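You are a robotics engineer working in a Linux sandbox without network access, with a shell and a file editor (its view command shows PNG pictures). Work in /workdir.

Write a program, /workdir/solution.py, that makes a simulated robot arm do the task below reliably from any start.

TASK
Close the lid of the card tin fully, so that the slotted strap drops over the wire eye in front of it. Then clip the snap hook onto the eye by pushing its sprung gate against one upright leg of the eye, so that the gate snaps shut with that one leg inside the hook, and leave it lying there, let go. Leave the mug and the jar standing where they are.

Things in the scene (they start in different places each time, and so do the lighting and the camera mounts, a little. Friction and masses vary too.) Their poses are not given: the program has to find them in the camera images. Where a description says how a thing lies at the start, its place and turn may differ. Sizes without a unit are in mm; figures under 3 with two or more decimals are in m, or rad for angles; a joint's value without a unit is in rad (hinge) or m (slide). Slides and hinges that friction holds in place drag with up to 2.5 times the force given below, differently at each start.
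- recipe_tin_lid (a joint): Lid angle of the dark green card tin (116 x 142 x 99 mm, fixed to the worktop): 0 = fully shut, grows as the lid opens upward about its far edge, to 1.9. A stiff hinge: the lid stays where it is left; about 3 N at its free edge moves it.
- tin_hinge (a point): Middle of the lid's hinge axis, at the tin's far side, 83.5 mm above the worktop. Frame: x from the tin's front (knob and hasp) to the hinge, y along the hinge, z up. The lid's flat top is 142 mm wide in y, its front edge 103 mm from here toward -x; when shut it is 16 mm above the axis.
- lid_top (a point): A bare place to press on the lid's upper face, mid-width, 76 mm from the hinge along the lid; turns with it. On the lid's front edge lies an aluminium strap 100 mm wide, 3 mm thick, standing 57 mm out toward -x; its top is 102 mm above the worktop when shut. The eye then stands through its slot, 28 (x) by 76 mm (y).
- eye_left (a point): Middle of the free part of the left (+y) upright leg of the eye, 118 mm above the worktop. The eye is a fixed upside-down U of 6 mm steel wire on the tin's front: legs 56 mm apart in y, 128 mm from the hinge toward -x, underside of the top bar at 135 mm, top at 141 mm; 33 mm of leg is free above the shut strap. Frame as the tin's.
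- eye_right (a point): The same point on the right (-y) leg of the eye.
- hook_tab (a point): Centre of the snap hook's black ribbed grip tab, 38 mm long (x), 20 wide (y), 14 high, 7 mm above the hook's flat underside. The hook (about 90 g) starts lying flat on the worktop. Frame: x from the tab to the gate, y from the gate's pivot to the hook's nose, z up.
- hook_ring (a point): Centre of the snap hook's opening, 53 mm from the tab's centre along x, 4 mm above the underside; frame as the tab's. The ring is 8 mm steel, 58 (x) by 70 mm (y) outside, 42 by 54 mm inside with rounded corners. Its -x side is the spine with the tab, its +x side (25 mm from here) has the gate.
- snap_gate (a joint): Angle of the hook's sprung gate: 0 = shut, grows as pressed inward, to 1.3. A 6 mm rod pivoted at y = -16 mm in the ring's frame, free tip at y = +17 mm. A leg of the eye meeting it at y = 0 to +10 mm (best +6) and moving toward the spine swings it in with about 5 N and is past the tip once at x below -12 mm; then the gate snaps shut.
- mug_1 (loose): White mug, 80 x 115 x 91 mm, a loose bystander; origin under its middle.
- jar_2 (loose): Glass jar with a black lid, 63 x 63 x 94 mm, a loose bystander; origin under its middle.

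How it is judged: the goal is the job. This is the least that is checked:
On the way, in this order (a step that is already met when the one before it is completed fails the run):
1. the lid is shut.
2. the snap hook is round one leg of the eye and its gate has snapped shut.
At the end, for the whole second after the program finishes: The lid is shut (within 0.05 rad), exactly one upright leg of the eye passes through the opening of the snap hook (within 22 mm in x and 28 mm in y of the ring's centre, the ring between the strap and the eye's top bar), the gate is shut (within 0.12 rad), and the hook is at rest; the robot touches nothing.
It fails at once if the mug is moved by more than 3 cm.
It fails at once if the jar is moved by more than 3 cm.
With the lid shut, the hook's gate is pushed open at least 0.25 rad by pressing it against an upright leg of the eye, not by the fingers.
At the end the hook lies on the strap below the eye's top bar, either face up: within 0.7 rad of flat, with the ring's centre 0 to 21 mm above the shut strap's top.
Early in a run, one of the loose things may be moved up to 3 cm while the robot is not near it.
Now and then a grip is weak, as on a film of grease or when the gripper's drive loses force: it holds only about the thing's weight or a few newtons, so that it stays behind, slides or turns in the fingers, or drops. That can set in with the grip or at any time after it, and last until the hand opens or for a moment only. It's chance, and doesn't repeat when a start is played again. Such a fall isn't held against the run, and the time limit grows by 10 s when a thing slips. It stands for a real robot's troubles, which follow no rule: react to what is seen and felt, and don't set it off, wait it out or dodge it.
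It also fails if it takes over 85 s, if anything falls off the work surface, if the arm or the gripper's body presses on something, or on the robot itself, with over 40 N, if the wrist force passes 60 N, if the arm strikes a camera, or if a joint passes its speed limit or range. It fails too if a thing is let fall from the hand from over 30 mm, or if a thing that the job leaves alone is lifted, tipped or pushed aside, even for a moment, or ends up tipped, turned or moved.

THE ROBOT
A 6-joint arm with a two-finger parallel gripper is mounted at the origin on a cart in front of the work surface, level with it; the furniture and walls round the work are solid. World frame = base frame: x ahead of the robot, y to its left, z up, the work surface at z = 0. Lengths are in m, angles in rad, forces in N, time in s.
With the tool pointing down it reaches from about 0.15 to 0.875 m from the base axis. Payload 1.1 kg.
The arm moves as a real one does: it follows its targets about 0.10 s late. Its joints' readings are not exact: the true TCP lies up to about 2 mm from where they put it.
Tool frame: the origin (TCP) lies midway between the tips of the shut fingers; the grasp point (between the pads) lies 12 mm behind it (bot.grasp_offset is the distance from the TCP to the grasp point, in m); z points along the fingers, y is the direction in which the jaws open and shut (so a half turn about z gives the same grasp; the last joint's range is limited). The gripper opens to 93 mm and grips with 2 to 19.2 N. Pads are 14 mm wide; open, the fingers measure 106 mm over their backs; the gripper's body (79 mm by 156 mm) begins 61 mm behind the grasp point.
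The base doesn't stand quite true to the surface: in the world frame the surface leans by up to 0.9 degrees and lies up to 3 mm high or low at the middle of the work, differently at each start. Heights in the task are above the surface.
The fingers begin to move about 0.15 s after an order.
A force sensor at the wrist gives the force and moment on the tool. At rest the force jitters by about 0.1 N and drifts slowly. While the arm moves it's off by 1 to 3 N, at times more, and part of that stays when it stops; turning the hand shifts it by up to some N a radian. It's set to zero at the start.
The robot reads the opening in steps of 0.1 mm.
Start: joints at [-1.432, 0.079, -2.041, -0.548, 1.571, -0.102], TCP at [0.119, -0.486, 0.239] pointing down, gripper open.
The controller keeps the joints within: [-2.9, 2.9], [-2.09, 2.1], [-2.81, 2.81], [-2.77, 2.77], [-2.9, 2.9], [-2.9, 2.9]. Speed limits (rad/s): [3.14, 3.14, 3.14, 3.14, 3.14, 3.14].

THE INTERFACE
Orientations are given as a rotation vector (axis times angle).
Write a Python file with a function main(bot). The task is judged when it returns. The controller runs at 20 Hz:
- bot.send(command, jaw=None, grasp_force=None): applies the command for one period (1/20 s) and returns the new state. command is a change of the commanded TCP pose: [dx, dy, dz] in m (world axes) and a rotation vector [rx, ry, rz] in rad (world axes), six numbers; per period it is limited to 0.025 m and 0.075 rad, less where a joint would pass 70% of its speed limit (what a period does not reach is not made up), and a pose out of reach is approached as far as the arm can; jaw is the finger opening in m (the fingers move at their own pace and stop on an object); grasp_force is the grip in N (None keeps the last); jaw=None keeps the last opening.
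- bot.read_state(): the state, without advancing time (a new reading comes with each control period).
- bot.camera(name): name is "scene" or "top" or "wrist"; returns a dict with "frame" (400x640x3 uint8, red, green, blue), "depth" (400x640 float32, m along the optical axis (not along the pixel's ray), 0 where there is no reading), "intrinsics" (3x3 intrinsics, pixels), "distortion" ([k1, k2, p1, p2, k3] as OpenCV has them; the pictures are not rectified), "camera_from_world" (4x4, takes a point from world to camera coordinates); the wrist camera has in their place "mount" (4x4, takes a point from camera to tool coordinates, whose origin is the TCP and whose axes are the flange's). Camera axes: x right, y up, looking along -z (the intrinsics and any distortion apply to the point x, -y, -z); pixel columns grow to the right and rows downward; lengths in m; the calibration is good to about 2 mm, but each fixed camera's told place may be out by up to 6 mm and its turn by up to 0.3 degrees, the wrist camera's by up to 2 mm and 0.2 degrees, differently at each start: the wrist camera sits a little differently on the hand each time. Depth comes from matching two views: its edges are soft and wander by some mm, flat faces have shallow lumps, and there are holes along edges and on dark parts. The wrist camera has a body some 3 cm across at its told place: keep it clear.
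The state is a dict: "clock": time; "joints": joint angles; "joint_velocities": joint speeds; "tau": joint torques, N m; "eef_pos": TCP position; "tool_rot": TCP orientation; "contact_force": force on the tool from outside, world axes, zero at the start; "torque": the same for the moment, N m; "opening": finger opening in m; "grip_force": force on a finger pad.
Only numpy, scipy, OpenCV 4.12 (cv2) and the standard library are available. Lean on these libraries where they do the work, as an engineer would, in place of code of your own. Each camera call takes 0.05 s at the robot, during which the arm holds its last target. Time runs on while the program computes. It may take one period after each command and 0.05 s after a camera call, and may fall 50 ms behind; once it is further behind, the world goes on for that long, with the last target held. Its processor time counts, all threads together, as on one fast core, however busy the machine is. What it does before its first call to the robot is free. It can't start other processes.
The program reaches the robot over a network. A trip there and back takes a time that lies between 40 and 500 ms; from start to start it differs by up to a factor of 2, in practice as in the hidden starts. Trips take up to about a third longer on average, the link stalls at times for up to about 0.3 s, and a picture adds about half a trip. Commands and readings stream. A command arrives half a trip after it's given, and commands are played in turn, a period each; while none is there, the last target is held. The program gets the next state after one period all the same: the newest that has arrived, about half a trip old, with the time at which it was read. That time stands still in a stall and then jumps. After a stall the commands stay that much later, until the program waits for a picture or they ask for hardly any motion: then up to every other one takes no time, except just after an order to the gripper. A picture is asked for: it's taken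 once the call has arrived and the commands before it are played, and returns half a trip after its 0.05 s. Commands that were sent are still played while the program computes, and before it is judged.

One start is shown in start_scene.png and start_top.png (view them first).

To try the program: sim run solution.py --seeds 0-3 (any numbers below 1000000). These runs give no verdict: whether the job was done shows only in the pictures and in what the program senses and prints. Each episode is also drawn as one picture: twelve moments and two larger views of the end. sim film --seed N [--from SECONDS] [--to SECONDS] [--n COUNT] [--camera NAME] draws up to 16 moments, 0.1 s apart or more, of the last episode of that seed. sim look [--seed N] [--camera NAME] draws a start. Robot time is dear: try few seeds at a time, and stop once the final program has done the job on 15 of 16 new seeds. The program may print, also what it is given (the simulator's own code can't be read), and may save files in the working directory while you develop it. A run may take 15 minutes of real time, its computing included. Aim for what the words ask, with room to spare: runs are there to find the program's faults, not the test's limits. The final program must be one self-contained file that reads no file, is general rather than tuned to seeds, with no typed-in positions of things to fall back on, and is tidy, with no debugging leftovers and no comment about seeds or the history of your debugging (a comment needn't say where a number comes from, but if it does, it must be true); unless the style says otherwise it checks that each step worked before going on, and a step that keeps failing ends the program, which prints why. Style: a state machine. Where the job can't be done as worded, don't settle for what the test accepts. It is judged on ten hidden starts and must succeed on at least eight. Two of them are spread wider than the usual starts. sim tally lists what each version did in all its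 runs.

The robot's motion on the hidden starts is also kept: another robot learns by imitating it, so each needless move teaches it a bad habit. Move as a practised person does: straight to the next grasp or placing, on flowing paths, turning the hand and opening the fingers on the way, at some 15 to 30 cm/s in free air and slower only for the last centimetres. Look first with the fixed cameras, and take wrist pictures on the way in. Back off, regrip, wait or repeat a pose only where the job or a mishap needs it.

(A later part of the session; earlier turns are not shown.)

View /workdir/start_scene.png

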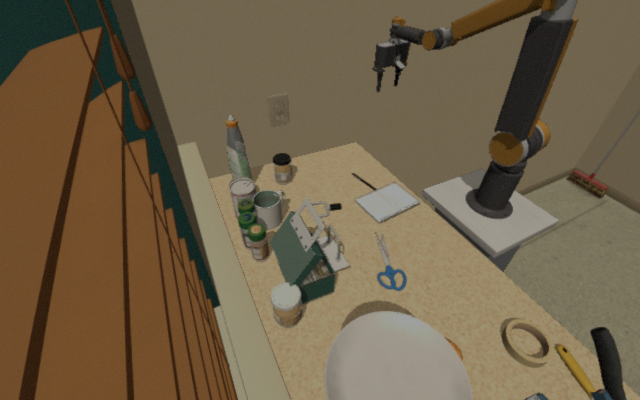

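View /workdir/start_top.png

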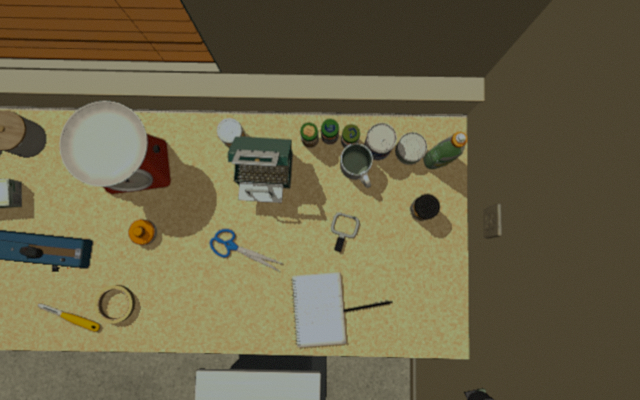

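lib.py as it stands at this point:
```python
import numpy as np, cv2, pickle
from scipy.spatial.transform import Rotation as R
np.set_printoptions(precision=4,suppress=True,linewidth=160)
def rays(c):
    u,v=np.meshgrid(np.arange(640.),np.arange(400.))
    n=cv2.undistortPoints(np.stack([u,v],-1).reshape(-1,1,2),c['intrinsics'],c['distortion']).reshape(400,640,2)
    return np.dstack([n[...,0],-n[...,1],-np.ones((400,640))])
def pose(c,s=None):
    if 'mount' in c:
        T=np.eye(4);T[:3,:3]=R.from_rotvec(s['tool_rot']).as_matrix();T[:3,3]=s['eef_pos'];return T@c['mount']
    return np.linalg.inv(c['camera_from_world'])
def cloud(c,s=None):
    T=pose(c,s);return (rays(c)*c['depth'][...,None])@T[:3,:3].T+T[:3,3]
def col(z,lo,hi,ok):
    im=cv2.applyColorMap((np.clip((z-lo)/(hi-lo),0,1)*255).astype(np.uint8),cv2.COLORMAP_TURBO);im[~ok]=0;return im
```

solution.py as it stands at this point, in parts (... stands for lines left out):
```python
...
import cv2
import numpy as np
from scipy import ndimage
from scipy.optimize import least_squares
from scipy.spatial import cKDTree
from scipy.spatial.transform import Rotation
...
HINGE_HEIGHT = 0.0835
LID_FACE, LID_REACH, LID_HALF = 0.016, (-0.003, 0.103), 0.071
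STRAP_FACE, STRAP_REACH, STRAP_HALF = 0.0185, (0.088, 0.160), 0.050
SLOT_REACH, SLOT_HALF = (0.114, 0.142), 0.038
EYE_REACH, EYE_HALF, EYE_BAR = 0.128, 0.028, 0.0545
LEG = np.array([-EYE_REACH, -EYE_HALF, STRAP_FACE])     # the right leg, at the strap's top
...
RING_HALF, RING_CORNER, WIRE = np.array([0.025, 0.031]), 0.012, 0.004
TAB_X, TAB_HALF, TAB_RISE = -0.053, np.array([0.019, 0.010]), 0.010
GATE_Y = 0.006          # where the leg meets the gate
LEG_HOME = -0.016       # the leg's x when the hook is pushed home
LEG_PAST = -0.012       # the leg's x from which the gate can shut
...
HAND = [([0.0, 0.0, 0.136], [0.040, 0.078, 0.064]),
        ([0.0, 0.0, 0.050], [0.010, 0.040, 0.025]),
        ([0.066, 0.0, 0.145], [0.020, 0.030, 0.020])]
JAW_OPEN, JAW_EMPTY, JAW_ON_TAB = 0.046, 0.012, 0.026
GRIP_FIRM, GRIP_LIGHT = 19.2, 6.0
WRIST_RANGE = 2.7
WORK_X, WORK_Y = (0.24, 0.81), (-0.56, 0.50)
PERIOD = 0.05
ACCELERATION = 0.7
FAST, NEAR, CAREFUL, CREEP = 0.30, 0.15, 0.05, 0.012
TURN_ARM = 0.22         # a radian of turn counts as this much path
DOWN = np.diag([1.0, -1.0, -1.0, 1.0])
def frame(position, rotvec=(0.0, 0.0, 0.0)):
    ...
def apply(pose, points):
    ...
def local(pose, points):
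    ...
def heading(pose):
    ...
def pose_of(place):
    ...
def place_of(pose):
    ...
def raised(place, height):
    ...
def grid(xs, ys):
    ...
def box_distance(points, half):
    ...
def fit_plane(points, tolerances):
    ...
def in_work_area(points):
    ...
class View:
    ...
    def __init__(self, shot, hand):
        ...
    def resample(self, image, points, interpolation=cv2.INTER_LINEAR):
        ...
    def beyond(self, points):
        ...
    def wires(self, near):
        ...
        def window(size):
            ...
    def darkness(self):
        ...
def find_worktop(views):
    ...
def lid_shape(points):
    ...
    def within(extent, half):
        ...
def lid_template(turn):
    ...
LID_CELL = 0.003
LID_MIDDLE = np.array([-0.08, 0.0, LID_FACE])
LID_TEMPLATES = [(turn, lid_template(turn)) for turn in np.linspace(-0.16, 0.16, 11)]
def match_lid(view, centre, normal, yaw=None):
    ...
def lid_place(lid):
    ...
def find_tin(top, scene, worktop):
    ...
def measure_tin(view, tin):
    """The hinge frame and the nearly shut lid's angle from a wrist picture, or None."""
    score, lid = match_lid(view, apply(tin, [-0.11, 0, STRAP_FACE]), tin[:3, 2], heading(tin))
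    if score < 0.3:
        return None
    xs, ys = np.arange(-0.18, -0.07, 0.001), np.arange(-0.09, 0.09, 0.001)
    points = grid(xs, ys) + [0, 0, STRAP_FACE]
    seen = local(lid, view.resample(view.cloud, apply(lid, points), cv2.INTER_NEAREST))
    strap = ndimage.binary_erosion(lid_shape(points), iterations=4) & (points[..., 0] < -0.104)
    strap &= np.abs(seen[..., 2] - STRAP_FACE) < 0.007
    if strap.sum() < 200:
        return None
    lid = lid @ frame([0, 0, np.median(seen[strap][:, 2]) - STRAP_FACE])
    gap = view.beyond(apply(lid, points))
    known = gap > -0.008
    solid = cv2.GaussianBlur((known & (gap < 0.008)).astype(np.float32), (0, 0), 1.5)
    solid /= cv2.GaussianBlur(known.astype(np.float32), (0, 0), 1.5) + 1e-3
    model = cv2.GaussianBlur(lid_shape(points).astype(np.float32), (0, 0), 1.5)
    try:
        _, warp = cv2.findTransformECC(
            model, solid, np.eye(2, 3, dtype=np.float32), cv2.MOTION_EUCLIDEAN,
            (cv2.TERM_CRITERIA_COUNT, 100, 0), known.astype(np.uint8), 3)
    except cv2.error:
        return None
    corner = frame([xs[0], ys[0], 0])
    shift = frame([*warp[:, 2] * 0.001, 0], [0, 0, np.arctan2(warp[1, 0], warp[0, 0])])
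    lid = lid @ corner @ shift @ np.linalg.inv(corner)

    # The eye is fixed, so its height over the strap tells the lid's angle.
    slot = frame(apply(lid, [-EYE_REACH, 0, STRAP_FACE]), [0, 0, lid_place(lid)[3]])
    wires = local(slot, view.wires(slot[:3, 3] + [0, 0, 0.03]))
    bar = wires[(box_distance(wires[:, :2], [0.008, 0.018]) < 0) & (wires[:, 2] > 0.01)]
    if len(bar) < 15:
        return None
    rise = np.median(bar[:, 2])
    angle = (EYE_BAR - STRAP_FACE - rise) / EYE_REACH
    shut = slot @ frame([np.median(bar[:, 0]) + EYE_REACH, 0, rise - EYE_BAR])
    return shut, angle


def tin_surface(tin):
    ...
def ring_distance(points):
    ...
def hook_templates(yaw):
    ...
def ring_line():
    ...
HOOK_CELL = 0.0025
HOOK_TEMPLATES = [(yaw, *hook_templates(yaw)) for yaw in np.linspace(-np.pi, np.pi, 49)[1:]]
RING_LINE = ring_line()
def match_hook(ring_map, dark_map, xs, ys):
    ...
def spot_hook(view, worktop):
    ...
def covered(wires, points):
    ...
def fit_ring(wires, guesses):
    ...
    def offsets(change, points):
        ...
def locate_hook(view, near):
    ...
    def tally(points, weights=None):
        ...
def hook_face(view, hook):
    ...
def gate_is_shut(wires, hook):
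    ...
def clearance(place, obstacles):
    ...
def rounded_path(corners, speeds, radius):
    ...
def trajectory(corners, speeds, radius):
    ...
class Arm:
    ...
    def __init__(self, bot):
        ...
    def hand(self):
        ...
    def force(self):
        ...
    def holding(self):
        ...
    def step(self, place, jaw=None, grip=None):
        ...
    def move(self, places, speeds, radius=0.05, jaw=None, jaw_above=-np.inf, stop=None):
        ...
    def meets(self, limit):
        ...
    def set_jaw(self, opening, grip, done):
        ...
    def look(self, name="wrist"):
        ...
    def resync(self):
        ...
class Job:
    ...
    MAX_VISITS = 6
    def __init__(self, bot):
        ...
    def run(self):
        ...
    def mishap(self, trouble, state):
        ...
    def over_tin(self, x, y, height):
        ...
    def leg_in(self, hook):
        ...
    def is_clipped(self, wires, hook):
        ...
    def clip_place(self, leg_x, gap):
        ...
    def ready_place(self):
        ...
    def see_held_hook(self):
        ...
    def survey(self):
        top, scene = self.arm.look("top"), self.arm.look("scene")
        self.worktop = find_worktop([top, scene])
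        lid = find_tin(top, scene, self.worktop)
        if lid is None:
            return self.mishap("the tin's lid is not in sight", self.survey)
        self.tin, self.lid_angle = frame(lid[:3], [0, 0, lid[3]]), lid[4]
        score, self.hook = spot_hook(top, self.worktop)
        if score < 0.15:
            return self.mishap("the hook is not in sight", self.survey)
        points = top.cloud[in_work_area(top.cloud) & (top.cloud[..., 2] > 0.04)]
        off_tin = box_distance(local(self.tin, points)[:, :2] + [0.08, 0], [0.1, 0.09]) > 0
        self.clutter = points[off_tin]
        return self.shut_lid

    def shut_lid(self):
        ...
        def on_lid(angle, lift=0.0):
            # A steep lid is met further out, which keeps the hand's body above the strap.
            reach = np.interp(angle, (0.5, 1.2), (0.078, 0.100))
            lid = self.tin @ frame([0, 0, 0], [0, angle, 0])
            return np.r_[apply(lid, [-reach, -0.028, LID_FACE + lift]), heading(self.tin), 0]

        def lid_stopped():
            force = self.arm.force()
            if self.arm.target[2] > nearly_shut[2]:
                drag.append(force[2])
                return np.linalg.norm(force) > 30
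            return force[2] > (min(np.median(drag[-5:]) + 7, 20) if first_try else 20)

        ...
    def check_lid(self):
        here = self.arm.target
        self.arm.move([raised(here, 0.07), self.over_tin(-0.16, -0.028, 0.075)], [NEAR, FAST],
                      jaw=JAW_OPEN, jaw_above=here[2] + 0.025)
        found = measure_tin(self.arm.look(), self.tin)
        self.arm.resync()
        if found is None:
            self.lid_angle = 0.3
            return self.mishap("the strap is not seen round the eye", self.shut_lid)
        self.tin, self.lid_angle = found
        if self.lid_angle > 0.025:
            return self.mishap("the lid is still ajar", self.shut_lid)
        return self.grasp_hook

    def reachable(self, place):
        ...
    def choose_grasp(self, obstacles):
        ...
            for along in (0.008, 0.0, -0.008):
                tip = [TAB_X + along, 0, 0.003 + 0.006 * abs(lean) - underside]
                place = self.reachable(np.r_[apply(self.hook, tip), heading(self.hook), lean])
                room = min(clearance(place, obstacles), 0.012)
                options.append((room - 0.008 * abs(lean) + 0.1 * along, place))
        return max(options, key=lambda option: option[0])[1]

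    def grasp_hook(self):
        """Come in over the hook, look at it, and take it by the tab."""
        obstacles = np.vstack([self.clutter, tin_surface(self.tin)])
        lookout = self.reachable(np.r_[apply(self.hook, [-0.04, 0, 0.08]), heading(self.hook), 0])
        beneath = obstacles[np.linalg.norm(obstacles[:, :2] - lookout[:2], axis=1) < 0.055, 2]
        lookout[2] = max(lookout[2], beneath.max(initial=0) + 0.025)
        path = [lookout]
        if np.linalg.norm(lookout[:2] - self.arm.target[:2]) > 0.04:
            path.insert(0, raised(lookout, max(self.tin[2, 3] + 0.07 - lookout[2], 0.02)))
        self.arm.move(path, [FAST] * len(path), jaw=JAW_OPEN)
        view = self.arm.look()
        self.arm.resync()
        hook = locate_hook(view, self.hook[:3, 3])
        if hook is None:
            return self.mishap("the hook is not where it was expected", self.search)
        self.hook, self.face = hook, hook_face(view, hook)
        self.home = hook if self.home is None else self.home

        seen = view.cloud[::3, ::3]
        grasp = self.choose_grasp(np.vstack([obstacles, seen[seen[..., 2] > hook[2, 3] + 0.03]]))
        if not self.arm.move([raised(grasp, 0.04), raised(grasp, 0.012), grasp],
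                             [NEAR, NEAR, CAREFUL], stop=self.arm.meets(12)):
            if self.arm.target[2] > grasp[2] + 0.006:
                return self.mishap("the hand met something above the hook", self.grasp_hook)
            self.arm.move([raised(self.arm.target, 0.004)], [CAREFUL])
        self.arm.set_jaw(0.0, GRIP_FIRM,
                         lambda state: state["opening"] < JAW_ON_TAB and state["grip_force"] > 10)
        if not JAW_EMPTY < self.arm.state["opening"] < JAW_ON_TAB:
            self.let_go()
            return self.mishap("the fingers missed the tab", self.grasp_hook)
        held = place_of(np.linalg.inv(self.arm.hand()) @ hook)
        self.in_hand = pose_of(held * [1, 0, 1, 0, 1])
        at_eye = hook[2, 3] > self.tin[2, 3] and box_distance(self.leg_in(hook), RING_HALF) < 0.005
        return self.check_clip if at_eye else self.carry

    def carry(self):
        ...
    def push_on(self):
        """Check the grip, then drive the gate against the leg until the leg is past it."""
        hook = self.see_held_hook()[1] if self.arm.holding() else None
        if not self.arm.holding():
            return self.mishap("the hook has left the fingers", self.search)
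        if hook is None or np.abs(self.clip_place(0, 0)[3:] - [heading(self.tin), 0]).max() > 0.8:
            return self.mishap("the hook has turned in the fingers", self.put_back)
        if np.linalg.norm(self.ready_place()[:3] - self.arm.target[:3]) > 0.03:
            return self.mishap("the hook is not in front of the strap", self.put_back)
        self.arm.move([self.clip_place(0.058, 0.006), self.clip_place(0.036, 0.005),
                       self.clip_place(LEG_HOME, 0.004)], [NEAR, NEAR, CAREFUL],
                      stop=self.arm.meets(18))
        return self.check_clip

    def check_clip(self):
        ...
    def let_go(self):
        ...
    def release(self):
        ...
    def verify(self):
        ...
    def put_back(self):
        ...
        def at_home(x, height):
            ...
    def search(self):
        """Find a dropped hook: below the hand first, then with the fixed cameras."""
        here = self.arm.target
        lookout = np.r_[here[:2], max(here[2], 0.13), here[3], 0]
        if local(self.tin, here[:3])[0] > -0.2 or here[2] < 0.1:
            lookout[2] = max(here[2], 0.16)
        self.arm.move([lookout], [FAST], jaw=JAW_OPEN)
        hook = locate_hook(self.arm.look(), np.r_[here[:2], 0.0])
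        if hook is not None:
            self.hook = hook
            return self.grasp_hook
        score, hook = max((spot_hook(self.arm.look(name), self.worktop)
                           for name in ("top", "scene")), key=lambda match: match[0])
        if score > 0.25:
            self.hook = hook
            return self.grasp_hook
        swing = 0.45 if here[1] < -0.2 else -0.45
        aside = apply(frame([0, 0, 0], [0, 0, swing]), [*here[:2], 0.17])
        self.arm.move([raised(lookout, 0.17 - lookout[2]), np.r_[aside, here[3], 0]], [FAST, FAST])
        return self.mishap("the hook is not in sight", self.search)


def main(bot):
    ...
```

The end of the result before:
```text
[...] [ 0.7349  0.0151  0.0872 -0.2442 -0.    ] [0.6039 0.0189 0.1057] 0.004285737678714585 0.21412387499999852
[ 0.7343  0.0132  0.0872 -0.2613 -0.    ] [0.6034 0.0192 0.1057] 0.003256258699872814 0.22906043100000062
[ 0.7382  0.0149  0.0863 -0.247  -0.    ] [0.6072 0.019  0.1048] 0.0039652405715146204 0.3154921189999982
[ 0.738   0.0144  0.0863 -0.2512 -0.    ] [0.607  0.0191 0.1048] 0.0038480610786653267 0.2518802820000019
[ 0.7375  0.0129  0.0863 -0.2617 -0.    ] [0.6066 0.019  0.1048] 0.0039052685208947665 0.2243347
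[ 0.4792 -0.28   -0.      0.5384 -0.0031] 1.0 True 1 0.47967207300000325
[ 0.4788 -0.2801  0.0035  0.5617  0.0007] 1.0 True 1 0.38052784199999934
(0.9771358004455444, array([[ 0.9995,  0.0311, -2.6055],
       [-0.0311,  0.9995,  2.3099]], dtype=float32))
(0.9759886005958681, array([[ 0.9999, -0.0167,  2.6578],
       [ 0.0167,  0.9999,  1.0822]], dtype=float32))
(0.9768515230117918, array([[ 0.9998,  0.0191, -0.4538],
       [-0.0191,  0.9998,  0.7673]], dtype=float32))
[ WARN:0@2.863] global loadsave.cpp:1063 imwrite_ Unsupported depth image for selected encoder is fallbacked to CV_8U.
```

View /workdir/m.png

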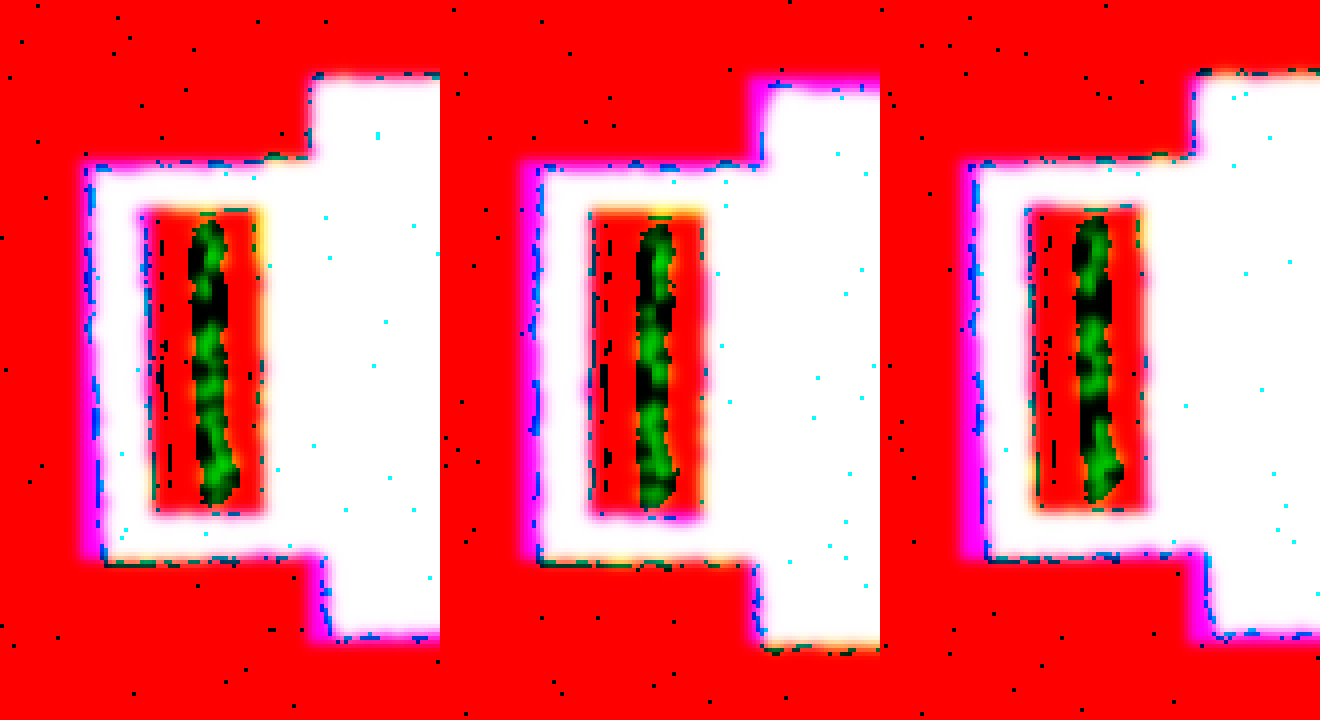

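```bash
cd /workdir; sed -i 's/(cv2.TERM_CRITERIA_COUNT, 100, 0)/(cv2.TERM_CRITERIA_COUNT, 30, 0)/; s/if score < 0.15:/if score < 0.25:/; s/if score > 0.25:/if score > 0.27:/' solution.py
cat > trace.py <<'E'

import functools
def _wrap(name):
    f=getattr(Job,name)
    @functools.wraps(f)
    def g(self):
        r=f(self); a=self.arm
        extra=''
        if name=='check_lid': extra='angle %.3f tin %s'%(self.lid_angle,place_of(self.tin))
        if name=='survey': extra='angle %.3f tin %s hook %s'%(self.lid_angle,place_of(self.tin),place_of(self.hook))
        if name in('grasp_hook','push_on','check_clip') and self.in_hand is not None: extra='inhand %s face %d open %.4f leg %s'%(place_of(self.in_hand),self.face,a.state['opening'],self.leg_in(a.hand()@self.in_hand))
        if name=='verify': extra='leg %s hook %s'%(self.leg_in(self.hook),place_of(np.linalg.inv(self.tin)@self.hook))
        print('  [%.1f] %s F %s %s'%(a.state['clock'],name,a.force().round(1),extra)); return r
    setattr(Job,name,g)
for _n in 'survey shut_lid check_lid grasp_hook carry push_on check_clip release verify put_back search'.split(): _wrap(_n)
E
cat solution.py trace.py rec.py > t.py; sim run t.py --seeds 2-3
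```

```text
seed 2: stopped at 6.33 s: the force at the wrist passed 60 N (6.33 s, 0.22 s of it while the program computed)
  peaks (forces smoothed over 0.04 s; joint_speed as a share of its limit): {'wrist_N': 60.91, 'joint_speed': 0.2}
  printed:
      [0.5] survey F [-0.1 -0.1 -0.1] angle 0.569 tin [ 0.7359  0.0206  0.0844 -0.2534  0.    ] hook [ 0.47   -0.2875 -0.0006  0.5236 -0.    ]
      [5.7] shut_lid F [-4.2  1.8 12. ] 
    data/run_133213.pkl
seed 3: stopped at 6.62 s: the force at the wrist passed 60 N (6.62 s, 0.29 s of it while the program computed)
  peaks (forces smoothed over 0.04 s; joint_speed as a share of its limit): {'wrist_N': 63.6, 'joint_speed': 0.2}
  printed:
      [0.6] survey F [-0. -0. -0.] angle 0.614 tin [ 0.6484 -0.0277  0.0847 -0.2081  0.    ] hook [ 0.5325 -0.2725  0.0033  0.3927 -0.    ]
      [5.9] shut_lid F [-12.4   3.4  17.4] 
    data/run_143960.pkl
seed 2 drawn, picture: /workdir/pics/film_21_2.png
seed 3 drawn, picture: /workdir/pics/film_21_3.png
2 run
```

```bash
cd /workdir; cat > lg.py <<'E'
from lib import *
import sys
pics,log=pickle.load(open(sys.argv[1],'rb'));a,b=float(sys.argv[2]),float(sys.argv[3]);st=int(sys.argv[4]) if len(sys.argv)>4 else 1
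p0=pics[0][2]['eef_pos']
for i,(c,j,s) in enumerate(log):
    if a<=s['clock']<=b and i%st==0: print(i,'%.2f'%s['clock'],((p0+c[:3])*1000).round(1),(s['eef_pos']*1000).round(1),s['contact_force'].round(1),s['torque'].round(3),round(s['opening'],4),round(s['grip_force'],1),j)
E
python3 lg.py data/run_133213.pkl 4.7 7
```

```text
79 4.72 [655.7  12.5 107.6] [664.8   9.6 128.4] [4.4 0.  4.3] [-0.03  -0.682 -0.011] 0.0005 1.9 None
80 4.73 [655.6  12.5 107. ] [664.4   9.7 127.6] [ 4.7 -0.2  4.8] [-0.035 -0.685 -0.016] 0.0005 1.9 None
81 4.73 [655.5  12.5 106.4] [664.4   9.7 127.6] [ 4.7 -0.2  4.8] [-0.035 -0.685 -0.016] 0.0005 1.9 None
82 4.73 [655.5  12.5 105.8] [664.4   9.7 127.6] [ 4.7 -0.2  4.8] [-0.035 -0.685 -0.016] 0.0005 1.9 None
83 4.92 [655.5  12.5 105.8] [657.4  11.8 111.2] [5.4 0.3 2.5] [ 0.044 -1.062 -0.013] 0.0005 2.9 None
84 4.97 [655.4  12.5 105.2] [657.   11.9 109.8] [5.3 0.3 2.7] [ 0.062 -1.023 -0.021] 0.0005 2.8 None
85 5.01 [655.4  12.6 104.6] [656.9  12.  109.2] [5.3 0.4 2.7] [ 0.046 -0.939 -0.011] 0.0005 2.5 None
86 5.04 [655.3  12.6 104. ] [656.8  12.  109. ] [4.5 0.6 3.2] [ 0.044 -0.839 -0.017] 0.0005 2.3 None
87 5.12 [655.3  12.6 103.5] [656.7  12.  108.5] [4.7 0.5 3.3] [ 0.062 -0.835 -0.023] 0.0005 2.2 None
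88 5.16 [655.3  12.6 102.9] [656.5  12.1 108. ] [4.8 0.7 3.5] [ 0.097 -0.864 -0.024] 0.0005 2.3 None
89 5.22 [655.3  12.6 102.3] [656.3  12.1 107.3] [5.  0.8 3.2] [ 0.11  -0.9   -0.022] 0.0005 2.4 None
90 5.28 [655.3  12.6 101.7] [656.1  12.2 106.4] [4.9 1.  3.7] [ 0.131 -0.847 -0.024] 0.0005 2.2 None
91 5.33 [655.3  12.6 101.1] [656.   12.2 105.7] [4.9 1.3 3.6] [ 0.17  -0.838 -0.026] 0.0005 2.2 None
92 5.37 [655.3  12.6 100.5] [655.8  12.3 105.1] [4.4 1.5 3.6] [ 0.186 -0.805 -0.036] 0.0005 2.1 None
93 5.39 [655.3  12.6  99.9] [655.8  12.3 104.8] [4.2 1.8 3.7] [ 0.22  -0.786 -0.029] 0.0005 2.0 None
94 5.47 [655.3  12.6  99.3] [655.5  12.3 103.7] [4.  0.7 3.8] [ 0.083 -0.747 -0.031] 0.0005 2.0 None
95 5.51 [655.3  12.6  98.7] [655.4  12.3 103.1] [3.3 0.6 4. ] [ 0.065 -0.688 -0.021] 0.0005 2.0 None
96 5.58 [655.3  12.6  98.1] [655.3  12.3 102.2] [3.  1.4 4.3] [ 0.154 -0.595 -0.025] 0.0005 2.0 None
97 5.60 [655.3  12.6  97.5] [655.2  12.3 101.8] [2.9 1.7 4.3] [ 0.203 -0.541 -0.015] 0.0005 2.0 None
98 5.64 [655.3  12.6  96.9] [655.1  12.4 101.2] [2.4 1.9 4.5] [ 0.266 -0.445 -0.008] 0.0005 2.3 None
99 5.72 [655.3  12.6  96.4] [655.2  12.3 101. ] [-4.2  1.8 12. ] [ 0.308  0.753 -0.003] 0.0005 5.9 None
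100 5.77 [655.3  12.6  97.1] [655.2  12.4 101. ] [-6.4  1.8 14.3] [ 0.317  1.146 -0.002] 0.0005 7.0 None
101 5.81 [655.3  12.6  99.4] [655.2  12.3 100.9] [-8.7  2.  16.7] [0.334 1.561 0.003] 0.0005 8.2 None
102 5.83 [655.3  12.6 103.2] [655.3  12.4 100.9] [-10.    2.1  18.3] [0.348 1.808 0.007] 0.0005 8.9 None
103 5.92 [655.3  12.6 108.5] [655.3  12.3 100.8] [-15.3   2.1  23.6] [0.375 2.73  0.013] 0.0005 11.6 None
104 5.97 [655.3  12.6 115.3] [655.3  12.4 100.8] [-16.7   2.   25.1] [0.341 3.008 0.01 ] 0.0005 12.4 None
105 6.03 [655.3  12.6 122.3] [655.3  12.4 100.8] [-16.6   1.9  25.2] [0.308 2.992 0.011] 0.0005 12.5 0.046
106 6.07 [655.3  12.6 129.3] [655.2  12.4 100.9] [-9.7  1.7 18.6] [0.276 1.703 0.004] 0.0005 9.1 None
107 6.12 [655.1  12.6 136.3] [655.   12.4 101.2] [ 9.3  1.3 -1.2] [ 0.145 -1.74  -0.034] 0.0005 4.6 None
108 6.13 [654.1  12.9 143.2] [654.8  12.4 101.3] [14.7  0.8 -7.7] [ 0.071 -2.744 -0.038] 0.0005 7.1 None
109 6.18 [652.2  13.4 149.9] [655.   12.3 103.2] [ 23.1   0.3 -12.5] [-0.139 -4.309 -0.053] 0.0005 11.4 None
```

```bash
cd /workdir; python3 - <<'E'
s=open('solution.py').read()
s=s.replace('''            # A steep lid is met further out, which keeps the hand's body above the strap.
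            reach = np.interp(angle, (0.5, 1.2), (0.078, 0.100))''','''            # A steep lid is met further out, which keeps the hand's body above the strap.
            # The push ends well inside the strap's edge, against which a finger can wedge.
            reach = np.interp(angle, (0.2, 0.8, 1.2), (0.064, 0.072, 0.100))''')
s=s.replace('''        self.arm.move([raised(here, 0.07), self.over_tin(-0.16, -0.028, 0.075)], [NEAR, FAST],
''','''        clear = here + np.r_[self.tin[:3, :3] @ [0.012, 0, 0.07], 0, 0]
        self.arm.move([clear, self.over_tin(-0.16, -0.028, 0.075)], [NEAR, FAST],
''')
s=s.replace("(min(np.median(drag[-5:]) + 7, 20) if first_try else 20)","(min(np.median(drag[-5:]) + 6, 22) if first_try else 22)")
open('solution.py','w').write(s)
E
cat solution.py trace.py rec.py > t.py; sim run t.py --seeds 2-3
```

```text
seed 2: ran (23.02 s, 0.72 s of it while the program computed)
  peaks (forces smoothed over 0.04 s; joint_speed as a share of its limit): {'wrist_N': 47.77, 'joint_speed': 0.4}
  printed:
      [0.5] survey F [-0.1 -0.1 -0.1] angle 0.569 tin [ 0.7359  0.0206  0.0844 -0.2534  0.    ] hook [ 0.47   -0.2875 -0.0006  0.5236 -0.    ]
      [4.7] shut_lid F [-2.9 -0.2 11.5] 
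    6.5 s: the lid is still ajar; next: shut_lid
      [6.5] check_lid F [ 0.1  0.3 -0. ] angle 0.132 tin [ 0.737   0.0131  0.0856 -0.2545 -0.    ]
      [9.1] shut_lid F [-22.9   2.   23.5] 
      [10.8] check_lid F [0.3 0.5 0. ] angle 0.004 tin [ 0.7371  0.013   0.0856 -0.2574 -0.    ]
      [15.1] grasp_hook F [-0.4  0.5  0.4] inhand [ 0.0453  0.     -0.0001  0.      0.0047] face 1 open 0.0198 leg [0.2595 0.1957]
      [17.4] carry F [-0.   1.6 -0.9] 
      [19.4] push_on F [-1.7 -1.3 -1.6] inhand [ 0.045   0.0007 -0.0009 -0.0025  0.011 ] face 1 open 0.0197 leg [0.0013 0.0069]
      [20.0] check_clip F [-0.   0.5 -1.2] inhand [ 0.0452  0.0006 -0.0009  0.0074  0.015 ] face 1 open 0.0197 leg [-0.0163  0.0066]
      [20.6] release F [0.1 0.3 0.1] 
      [21.6] verify F [-0.   0.2 -0. ] leg [-0.0167  0.0071] hook [-0.111  -0.0347  0.0238  0.0282  0.0062]
    Done: the lid is shut and the hook lies clipped round one leg of the eye.
    data/run_133213.pkl
seed 3: stopped at 9.27 s: the force at the wrist passed 60 N (9.27 s, 0.34 s of it while the program computed)
  peaks (forces smoothed over 0.04 s; joint_speed as a share of its limit): {'wrist_N': 60.31, 'joint_speed': 0.22}
  printed:
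      [0.6] survey F [-0. -0. -0.] angle 0.614 tin [ 0.6484 -0.0277  0.0847 -0.2081  0.    ] hook [ 0.5325 -0.2725  0.0033  0.3927 -0.    ]
      [4.6] shut_lid F [-3.3  0.5 11.1] 
    6.4 s: the lid is still ajar; next: shut_lid
      [6.4] check_lid F [-0.3 -0.  -0.2] angle 0.155 tin [ 0.6504 -0.0325  0.0824 -0.2129 -0.    ]
      [8.9] shut_lid F [-21.8   4.2  22.8] 
    data/run_143960.pkl
seed 2 drawn, picture: /workdir/pics/film_23_2.png
seed 3 drawn, picture: /workdir/pics/film_23_3.png
2 run
```

```bash
cd /workdir; python3 lg.py data/run_143960.pkl 3.7 5.1;echo; python3 lg.py data/run_143960.pkl 7.7 10; echo; python3 lg.py data/run_133213.pkl 13 21.6 2
```

View /workdir/pics/film_23_2.png

```text
56 3.70 [610.1 -48.2 188.4] [584.6 -69.9 224.3] [ 0.3  0.3 -0.1] [ 0.034 -0.013  0.003] 0.0005 0.0 None
57 3.74 [610.1 -48.2 181.1] [590.4 -64.8 223.6] [-0.1  0.2  1.1] [ 0.026 -0.018  0.005] 0.0005 0.0 None
58 3.79 [610.1 -48.2 173.7] [596.5 -59.3 221.5] [0.2 1.1 0.3] [ 0.036 -0.022 -0.006] 0.0005 0.0 None
59 3.84 [609.8 -48.2 166.3] [601.6 -54.8 217.6] [0.1 0.2 0.3] [ 0.041 -0.028 -0.002] 0.0005 0.0 None
60 3.90 [608.7 -47.9 160.1] [605.8 -51.1 211.1] [0.1 0.4 0.5] [ 0.027 -0.015  0.003] 0.0005 0.0 None
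61 3.95 [607.1 -47.6 155.3] [608.1 -49.4 204.4] [0.  0.4 0.3] [ 0.027 -0.018 -0.007] 0.0005 0.0 None
62 4.00 [604.9 -47.1 150.9] [609.7 -48.7 197.5] [ 0.2 -0.7  0.6] [ 0.022 -0.023 -0.01 ] 0.0005 0.0 None
63 4.05 [602.2 -46.6 146.8] [610.2 -48.5 190.2] [-0.5 -0.4  0.4] [ 0.003 -0.011 -0.003] 0.0005 0.0 None
64 4.10 [599.5 -46.  142.8] [610.3 -48.5 182.7] [-0.2 -0.2  0.2] [ 0.01  -0.002  0.011] 0.0005 0.0 None
65 4.13 [596.7 -45.4 138.8] [610.3 -48.5 177.8] [ 0.2 -0.1 -0.6] [-0.001  0.     0.007] 0.0005 0.0 None
66 4.18 [594.  -44.8 134.7] [609.9 -48.4 170.6] [ 0.4  0.2 -1.1] [ 0.007 -0.002 -0.004] 0.0005 0.0 None
67 4.25 [591.4 -44.3 130.5] [608.3 -48.2 161.9] [ 0.  -0.5 -0.5] [ 0.002 -0.016 -0.002] 0.0005 0.0 None
68 4.28 [589.1 -43.8 126.2] [607.5 -48.  159.2] [ 0.5 -0.  -0.3] [ 0.015 -0.003 -0.009] 0.0005 0.0 None
69 4.33 [587.2 -43.4 121.7] [605.7 -47.7 154.4] [ 0.  -0.4 -0.9] [ 0.008 -0.01  -0.003] 0.0005 0.0 None
70 4.38 [585.5 -43.1 117.1] [603.  -47.3 149.5] [-0.7 -0.5 -0.1] [ 0.017 -0.007  0.001] 0.0005 0.0 None
71 4.43 [583.9 -42.7 112.5] [600.4 -46.8 145.5] [-0.7  0.1  0.3] [ 0.009 -0.011  0.003] 0.0005 0.0 None
72 4.48 [582.7 -42.5 109. ] [597.7 -46.2 141.5] [-0.5  0.4  0.2] [ 0.013 -0.004 -0.007] 0.0005 0.0 None
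73 4.53 [582.2 -42.4 107. ] [596.3 -45.8 138.9] [-3.   0.5  9.8] [0.077 0.5   0.001] 0.0005 3.6 None
74 4.58 [582.1 -42.3 106.3] [594.8 -45.5 136.5] [-3.3  0.5 11.1] [0.101 0.594 0.004] 0.0005 3.7 None
75 4.62 [582.2 -42.4 107. ] [593.1 -45.  133.5] [-4.5  1.  11. ] [0.139 0.696 0.009] 0.0005 3.8 None
76 4.69 [582.6 -42.4 109.3] [590.1 -44.3 127.6] [-4.7  1.  10.9] [0.217 0.869 0.   ] 0.0005 3.9 None
77 4.74 [583.2 -42.6 113. ] [587.9 -43.8 122.6] [-5.7  1.5  9.8] [ 0.271  1.025 -0.003] 0.0005 4.0 None
78 4.74 [584.1 -42.8 118.2] [587.9 -43.8 122.6] [-5.7  1.5  9.8] [ 0.271  1.025 -0.003] 0.0005 4.0 None
79 4.79 [585.2 -43.  124.8] [585.7 -43.3 117.6] [-6.3  1.4  9.2] [0.328 1.141 0.   ] 0.0005 3.9 None
80 4.89 [586.4 -43.2 131.7] [582.6 -42.6 110.4] [-6.9  2.6  7.5] [0.38  1.192 0.008] 0.0005 3.6 0.046
81 4.92 [587.5 -43.5 138.6] [582.2 -42.5 109.3] [-6.3  1.8  6.6] [ 0.373  1.118 -0.01 ] 0.0005 3.4 None
82 4.97 [588.5 -43.7 145.5] [582.1 -42.4 109.1] [-4.3  1.3  4.9] [ 0.265  0.709 -0.007] 0.0005 2.1 None
83 5.04 [588.8 -43.7 152.5] [581.8 -42.5 109.5] [-0.2 -0.2 -0.9] [ 0.003 -0.01   0.004] 0.0005 0.0 None
84 5.10 [587.8 -43.5 159.4] [581.6 -42.4 112.2] [-0.7 -0.8 -1.3] [0.004 0.013 0.003] 0.0005 0.0 None

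127 7.71 [584.5 -46.9 106.5] [591.6 -48.3 141.3] [-0.5 -0.3 -0.3] [ 0.007 -0.004  0.001] 0.0005 0.0 None
128 7.76 [584.1 -46.8 104.6] [590.9 -48.3 135.5] [-0.9 -0.2 -0.4] [ 0.006 -0.001 -0.003] 0.0005 0.0 None
129 7.81 [583.9 -46.8 104. ] [590.1 -48.2 130.2] [-0.8 -1.4  0.1] [ 0.011 -0.007  0.01 ] 0.0005 0.0 None
130 7.83 [583.9 -46.8 103.4] [589.7 -48.1 127.7] [-0.2 -0.9 -0. ] [ 0.009 -0.004 -0.   ] 0.0005 0.0 None
131 7.88 [583.8 -46.8 102.8] [588.8 -48.1 122.8] [-0.4 -0.4  0.6] [0.006 0.002 0.003] 0.0005 0.0 None
132 7.95 [583.8 -46.8 102.2] [587.4 -47.9 116.4] [-0.6  0.2  0.4] [ 0.015 -0.011  0.002] 0.0005 0.0 None
133 8.00 [583.8 -46.8 101.6] [586.  -47.7 111.8] [-1.  -0.1 -0.3] [ 0.007  0.006 -0.006] 0.0005 0.0 None
134 8.05 [583.8 -46.8 101. ] [584.9 -47.5 108.3] [-0.4 -0.2  5. ] [ 0.014 -0.049 -0.004] 0.0005 3.4 None
135 8.11 [583.8 -46.8 100.4] [584.6 -47.4 106.8] [-5.3  0.9  7.6] [ 0.218  0.938 -0.005] 0.0005 3.5 None
136 8.15 [583.8 -46.8  99.8] [584.5 -47.4 106.2] [-6.3  1.2  7.7] [0.276 1.093 0.005] 0.0005 3.6 None
137 8.20 [583.8 -46.8  99.3] [584.3 -47.4 105.7] [-7.   1.3  7.6] [ 0.308  1.179 -0.01 ] 0.0005 3.6 None
138 8.23 [583.8 -46.8  98.7] [584.2 -47.3 105.3] [-7.2  1.7  7.8] [ 0.349  1.246 -0.005] 0.0005 3.7 None
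139 8.28 [583.8 -46.8  98.1] [584.  -47.3 104.7] [-7.7  2.   8.1] [0.386 1.339 0.008] 0.0005 3.7 None
140 8.35 [583.8 -46.8  97.5] [583.8 -47.2 103.7] [-7.9  2.   8.2] [0.419 1.44  0.009] 0.0005 3.8 None
141 8.41 [583.8 -46.8  96.9] [583.6 -47.2 103. ] [-8.   1.7  8. ] [0.432 1.446 0.005] 0.0005 3.8 None
142 8.46 [583.8 -46.8  96.3] [583.6 -47.2 102.3] [-8.   2.   7.9] [0.425 1.4   0.007] 0.0005 3.7 None
143 8.51 [583.8 -46.8  95.7] [583.6 -47.2 101.7] [-7.9  1.9  7.6] [0.419 1.401 0.009] 0.0005 3.8 None
144 8.54 [583.8 -46.8  95.1] [583.5 -47.2 101.3] [-8.   2.   7.4] [0.404 1.413 0.019] 0.0005 3.8 None
145 8.59 [583.8 -46.8  94.5] [583.4 -47.2 100.6] [-8.8  2.4  7.9] [0.463 1.584 0.016] 0.0005 4.0 None
146 8.63 [583.8 -46.8  94. ] [583.3 -47.1 100. ] [-8.7  2.5  7.7] [0.459 1.528 0.022] 0.0005 4.0 None
147 8.68 [583.8 -46.8  93.4] [583.3 -47.1  99.4] [-8.9  2.4  7.9] [0.448 1.56  0.017] 0.0005 4.1 None
148 8.75 [583.8 -46.8  92.8] [583.1 -47.1  98.5] [-9.8  2.7  8.1] [0.471 1.646 0.019] 0.0005 4.3 None
149 8.80 [583.8 -46.8  92.2] [583.1 -47.1  97.9] [-12.2   3.1  12.3] [0.545 2.065 0.028] 0.0005 6.7 None
150 8.85 [583.8 -46.8  91.6] [583.1 -47.1  97.8] [-17.5   3.6  17.6] [0.671 3.055 0.017] 0.0005 9.0 None
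151 8.89 [583.8 -46.8  91. ] [583.1 -47.1  97.8] [-19.1   3.9  19.5] [0.713 3.368 0.014] 0.0005 10.0 None
152 8.93 [583.8 -46.8  90.4] [583.2 -47.1  97.8] [-21.8   4.2  22.8] [0.777 3.857 0.018] 0.0005 11.7 None
153 8.98 [583.9 -46.8  91.2] [583.2 -47.1  97.7] [-24.8   4.5  26.5] [0.857 4.438 0.023] 0.0005 13.6 None
154 9.03 [584.3 -46.9  93.5] [583.3 -47.1  97.6] [-28.    5.2  30. ] [0.928 4.991 0.019] 0.0005 15.4 None
155 9.08 [584.9 -47.   97.3] [583.3 -47.1  97.6] [-31.2   5.7  33.8] [1.006 5.565 0.021] 0.0005 17.3 None
156 9.15 [585.8 -47.2 102.6] [583.3 -47.1  97.5] [-35.4   5.9  38.8] [1.112 6.321 0.032] 0.0005 19.7 None

230 13.08 [ 435.4 -307.5   79.5] [ 435.4 -308.1   91.9] [-0.3  0.8 -0.4] [ 0.01  -0.006  0.002] 0.046 0.0 None
232 13.73 [ 435.5 -307.4   78.8] [ 435.6 -308.1   80.4] [-0.3  0.6  0.1] [ 0.005 -0.014  0.002] 0.046 0.0 None
234 13.83 [ 436.2 -306.7   73.2] [ 435.6 -308.1   80.3] [-0.2  0.6  0.2] [ 0.011 -0.015  0.012] 0.046 0.0 None
236 13.94 [ 437.8 -305.4   62. ] [ 435.7 -308.3   79.8] [-0.1  0.7  0.3] [ 0.006 -0.013 -0.001] 0.046 0.0 None
238 14.03 [ 439.5 -303.9   48.6] [ 435.8 -308.3   77.9] [-0.6  0.4  0.2] [0.006 0.004 0.001] 0.046 0.0 None
240 14.12 [ 440.4 -303.2   35.1] [ 436.7 -308.2   72. ] [0.1 0.6 0.6] [-0.002 -0.003 -0.   ] 0.046 0.0 None
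242 14.22 [ 440.5 -303.1   22.4] [ 438.  -306.7   61.2] [-0.9  0.5 -0.2] [ 0.013 -0.012  0.008] 0.046 0.0 None
244 14.33 [ 440.5 -303.1   14.9] [ 439.4 -304.8   45.1] [ 0.3  1.3 -0.4] [ 0.017 -0.015 -0.   ] 0.046 0.0 None
246 14.41 [ 440.5 -303.1   10.4] [ 439.8 -304.1   34.7] [ 0.   0.  -0.1] [ 0.011 -0.016  0.002] 0.046 0.0 None
248 14.53 [ 440.5 -303.1    5.8] [ 439.1 -303.2   19.5] [-1.   0.3 -1.2] [ 0.007 -0.015 -0.003] 0.046 0.0 None
250 14.64 [ 440.5 -303.1    3.1] [ 439.2 -303.1   12.6] [-0.5  1.1  0.3] [ 0.011 -0.005  0.007] 0.046 0.0 None
252 14.73 [ 440.5 -303.1    3.1] [ 440.  -303.6    9.4] [-0.3  0.6  0.4] [ 0.003 -0.006 -0.003] 0.046 0.0 None
254 14.82 [ 440.5 -303.1    3.1] [ 440.3 -303.7    5.8] [-0.6  0.5 -0.1] [ 0.007 -0.017  0.006] 0.046 0.0 None
256 14.93 [ 440.5 -303.1    3.1] [ 440.2 -303.6    3.7] [-0.7  0.6 -0. ] [ 0.009 -0.008 -0.004] 0.046 0.0 None
258 15.03 [ 440.5 -303.1    3.1] [ 440.5 -303.8    3.8] [-0.4  0.5  0.2] [ 0.012 -0.018 -0.004] 0.0339 0.0 None
260 15.12 [ 440.5 -303.1    3.9] [ 440.6 -303.8    3.8] [-0.7  0.6 -0.1] [-0.011  0.    -0.01 ] 0.0197 19.1 None
262 15.23 [ 440.5 -303.1   10.6] [ 440.6 -303.8    3.8] [-0.5  0.6 -0.3] [ 0.004 -0.019 -0.013] 0.0197 19.1 None
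264 15.33 [ 440.5 -303.1   23.8] [ 440.6 -303.8    3.8] [-0.6  0.7 -0.3] [-0.003 -0.02  -0.013] 0.0197 19.1 None
266 15.43 [ 440.5 -303.1   43.8] [ 440.2 -303.5    5.1] [-0.5  0.7 -1.5] [-0.016  0.04   0.002] 0.0197 19.1 None
268 15.53 [ 440.5 -303.1   69.8] [ 440.3 -303.6   12.7] [-0.8 -0.3 -2.2] [-0.013  0.017 -0.012] 0.0197 19.1 None
270 15.63 [ 440.6 -302.7   93.4] [ 440.5 -303.7   29.2] [-0.5  0.5 -1.5] [-0.009  0.019 -0.006] 0.0197 19.1 None
272 15.73 [ 441.5 -296.9  114.7] [ 440.3 -303.6   50.6] [ 0.3  1.2 -0.6] [-0.029  0.009 -0.006] 0.0197 19.1 None
274 15.84 [ 443.7 -283.   128.8] [ 440.2 -303.4   78. ] [-0.5  0.6 -0.2] [-0.018  0.028  0.006] 0.0197 19.1 None
276 15.93 [ 446.5 -265.3  133.1] [ 440.7 -301.7   99.6] [ 0.9  0.6 -0.5] [-0.038  0.027 -0.   ] 0.0197 19.1 None
278 16.02 [ 449.8 -245.   133.1] [ 442.2 -295.   118.1] [ 0.4 -0.3 -0.4] [-0.054  0.044  0.004] 0.0197 19.1 None
280 16.13 [ 453.5 -221.5  133.1] [ 445.7 -280.   132.1] [-1.3  0.5 -0.8] [-0.018  0.033 -0.003] 0.0197 19.1 None
282 16.22 [ 457.3 -198.   133.1] [ 448.  -264.7  134.9] [-0.5 -0.1 -0.5] [-0.027  0.015 -0.005] 0.0197 19.1 None
284 16.32 [ 461.1 -174.5  133.1] [ 451.  -241.4  134.3] [ 0.4  0.3 -0. ] [-0.017  0.037  0.003] 0.0197 19.1 None
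286 16.43 [ 464.8 -151.   133.1] [ 454.7 -218.1  134.1] [ 0.   0.3 -1.2] [-0.002  0.042 -0.005] 0.0197 19.1 None
288 16.53 [ 468.6 -127.5  133.1] [ 458.8 -192.5  134.1] [-0.5 -0.6 -1.1] [0.01  0.036 0.001] 0.0197 19.1 None
290 16.64 [ 472.3 -104.   133.1] [ 462.9 -167.   134.2] [-0.1 -0.  -1.5] [ 0.002  0.022 -0.007] 0.0197 19.1 None
292 16.73 [476.1 -79.1 132.5] [ 466.4 -145.3  134.2] [-1.3 -0.6 -0.7] [ 0.015  0.039 -0.   ] 0.0197 19.1 None
294 16.79 [479.9 -51.9 130.6] [ 468.6 -131.6  134.2] [-0.8 -0.4 -1.3] [ 0.01   0.03  -0.004] 0.0197 19.1 None
296 16.79 [483.5 -23.5 127.4] [ 468.6 -131.6  134.2] [-0.8 -0.4 -1.3] [ 0.01   0.03  -0.004] 0.0197 19.1 None
298 17.03 [486.6   2.6 123.7] [476.3 -81.5 133.6] [ 1.   1.  -1.4] [0.113 0.018 0.006] 0.0197 19.1 None
300 17.12 [488.9  22.2 121. ] [478.  -71.7 133.7] [-1.  -0.3 -1.7] [-0.117  0.051 -0.004] 0.0197 19.1 None
302 17.19 [490.4  35.2 119.1] [480.5 -56.5 133.3] [-1.1 -1.1 -0.7] [-0.031  0.031 -0.002] 0.0197 19.1 None
304 17.33 [491.2  41.7 118.2] [484.5 -17.  128.4] [ 0.1  1.4 -0.7] [ 0.038  0.035 -0.009] 0.0197 19.1 None
306 17.41 [491.3  42.6 118.1] [486.2   1.9 125.5] [ 0.   1.7 -1. ] [ 0.059  0.028 -0.002] 0.0197 19.1 None
308 17.53 [491.3  42.6 118.1] [488.8  25.4 122. ] [ 0.4  1.4 -0.6] [ 0.046  0.018 -0.008] 0.0197 19.1 None
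310 17.96 [494.2  41.6 117.4] [491.3  41.6 119. ] [-0.2  0.2 -1.1] [ 0.024  0.038 -0.002] 0.0197 19.1 None
312 18.07 [502.9  38.8 115.3] [491.4  41.6 118.9] [-0.2  0.3 -0.9] [ 0.012  0.04  -0.009] 0.0197 19.1 None
314 18.15 [516.2  35.2 114.1] [492.6  41.5 118.7] [-0.3  0.3 -1.2] [ 0.021  0.067 -0.006] 0.0197 19.1 None
316 18.27 [525.2  32.8 113.8] [500.7  39.7 117.1] [-0.   0.9 -0.7] [ 0.032  0.066 -0.001] 0.0197 19.1 None
318 18.37 [530.   31.5 113.6] [511.   36.6 115.4] [ 0.1  0.  -0.5] [0.017 0.03  0.   ] 0.0197 19.1 None
320 18.46 [534.6  30.3 113.5] [520.8  33.7 114.5] [ 0.5  0.8 -0.8] [ 0.01  -0.    -0.002] 0.0197 19.1 None
322 18.57 [539.1  29.1 113.4] [527.7  31.6 114. ] [-0.   1.  -1.6] [ 0.007  0.031 -0.005] 0.0197 19.1 None
324 18.66 [543.7  27.9 113.3] [531.8  30.5 114. ] [-1.   0.2 -0.5] [ 0.036  0.218 -0.017] 0.0197 19.1 None
326 18.77 [548.3  26.7 113.2] [536.3  29.3 113.8] [-1.4  1.1 -0.8] [ 0.071  0.32  -0.005] 0.0197 19.1 None
328 18.88 [552.9  25.5 113.1] [541.1  27.9 113.6] [-2.3  0.4 -1.5] [ 0.02   0.443 -0.03 ] 0.0197 19.1 None
330 18.97 [557.5  24.3 113. ] [545.4  26.7 113.5] [-2.6  0.5 -1.4] [-0.056  0.487 -0.056] 0.0197 19.1 None
332 18.97 [562.1  23.1 112.9] [545.4  26.7 113.5] [-2.6  0.5 -1.4] [-0.056  0.487 -0.056] 0.0197 19.1 None
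334 19.17 [566.7  21.9 112.8] [554.3  24.1 113.6] [-2.2 -0.5 -0.9] [-0.175  0.43  -0.072] 0.0197 19.1 None
336 19.26 [571.3  20.7 112.8] [555.2  23.9 113.5] [-2.7 -0.7 -1.1] [-0.165  0.448 -0.067] 0.0197 19.1 None
338 19.37 [575.7  19.5 112.7] [558.3  23.2 113.8] [-2.1 -1.  -1.3] [-0.269  0.408 -0.097] 0.0197 19.1 None
340 19.47 [576.4  19.3 112.7] [563.4  21.7 114.2] [ 0.2 -0.2 -0.7] [ 0.039 -0.006  0.029] 0.0197 19.1 None
342 19.57 [576.4  19.3 112.7] [568.5  21.4 114.1] [-0.2  0.2 -1.5] [ 0.02   0.031 -0.003] 0.0197 19.1 None
344 20.05 [576.4  19.3 110.7] [576.5  18.8 113.2] [-0.   0.4 -1.1] [ 0.029  0.036 -0.002] 0.0197 19.1 None
346 20.16 [576.4  19.3 108.8] [576.5  18.7 113.2] [-0.1  0.4 -1.2] [ 0.019  0.038 -0.004] 0.0197 19.1 None
348 20.26 [576.4  19.3 108.8] [576.8  18.7 112.4] [ 0.1  0.5 -0.9] [0.029 0.037 0.003] 0.0197 19.1 None
350 20.35 [576.4  19.3 108.8] [577.2  18.6 110.6] [ 0.   0.1 -1.3] [ 0.013  0.046 -0.01 ] 0.0197 19.1 None
352 20.45 [576.4  19.3 108.8] [577.2  18.6 110. ] [-0.1  0.3 -0.3] [0.013 0.005 0.019] 0.02 1.0 None
354 20.55 [576.4  19.3 108.8] [577.3  18.6 110.1] [0.1 0.3 0.1] [ 0.011 -0.008 -0.004] 0.0388 0.0 None
356 20.62 [576.4  19.3 111.7] [577.1  18.6 109.9] [-0.1  0.5 -0.2] [-0.002 -0.003 -0.002] 0.0445 0.0 None
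358 20.75 [576.4  19.3 120.4] [576.8  18.6 109.6] [-0.1  0.5 -0. ] [ 0.011 -0.004 -0.004] 0.0459 0.0 None
360 20.84 [576.4  19.3 133.8] [576.3  18.7 109.6] [-0.1  0.2 -0.4] [ 0.011 -0.01  -0.007] 0.046 0.0 None
362 20.93 [576.4  19.3 147.1] [575.   18.7 112.4] [-0.4  0.4 -0.2] [ 0.007  0.003 -0.008] 0.046 0.0 None
364 21.04 [576.4  19.3 155.9] [575.5  18.7 125.5] [-0.2  1.4  0.8] [ 0.01  -0.017 -0.009] 0.046 0.0 None
366 21.15 [576.4  19.3 158.8] [576.3  18.7 141. ] [-0.9 -0.   0.5] [ 0.011 -0.004 -0.002] 0.046 0.0 None
368 21.25 [576.4  19.3 158.8] [576.5  18.6 150.9] [-0.7  1.  -0.2] [ 0.012 -0.004  0.008] 0.046 0.0 None
```

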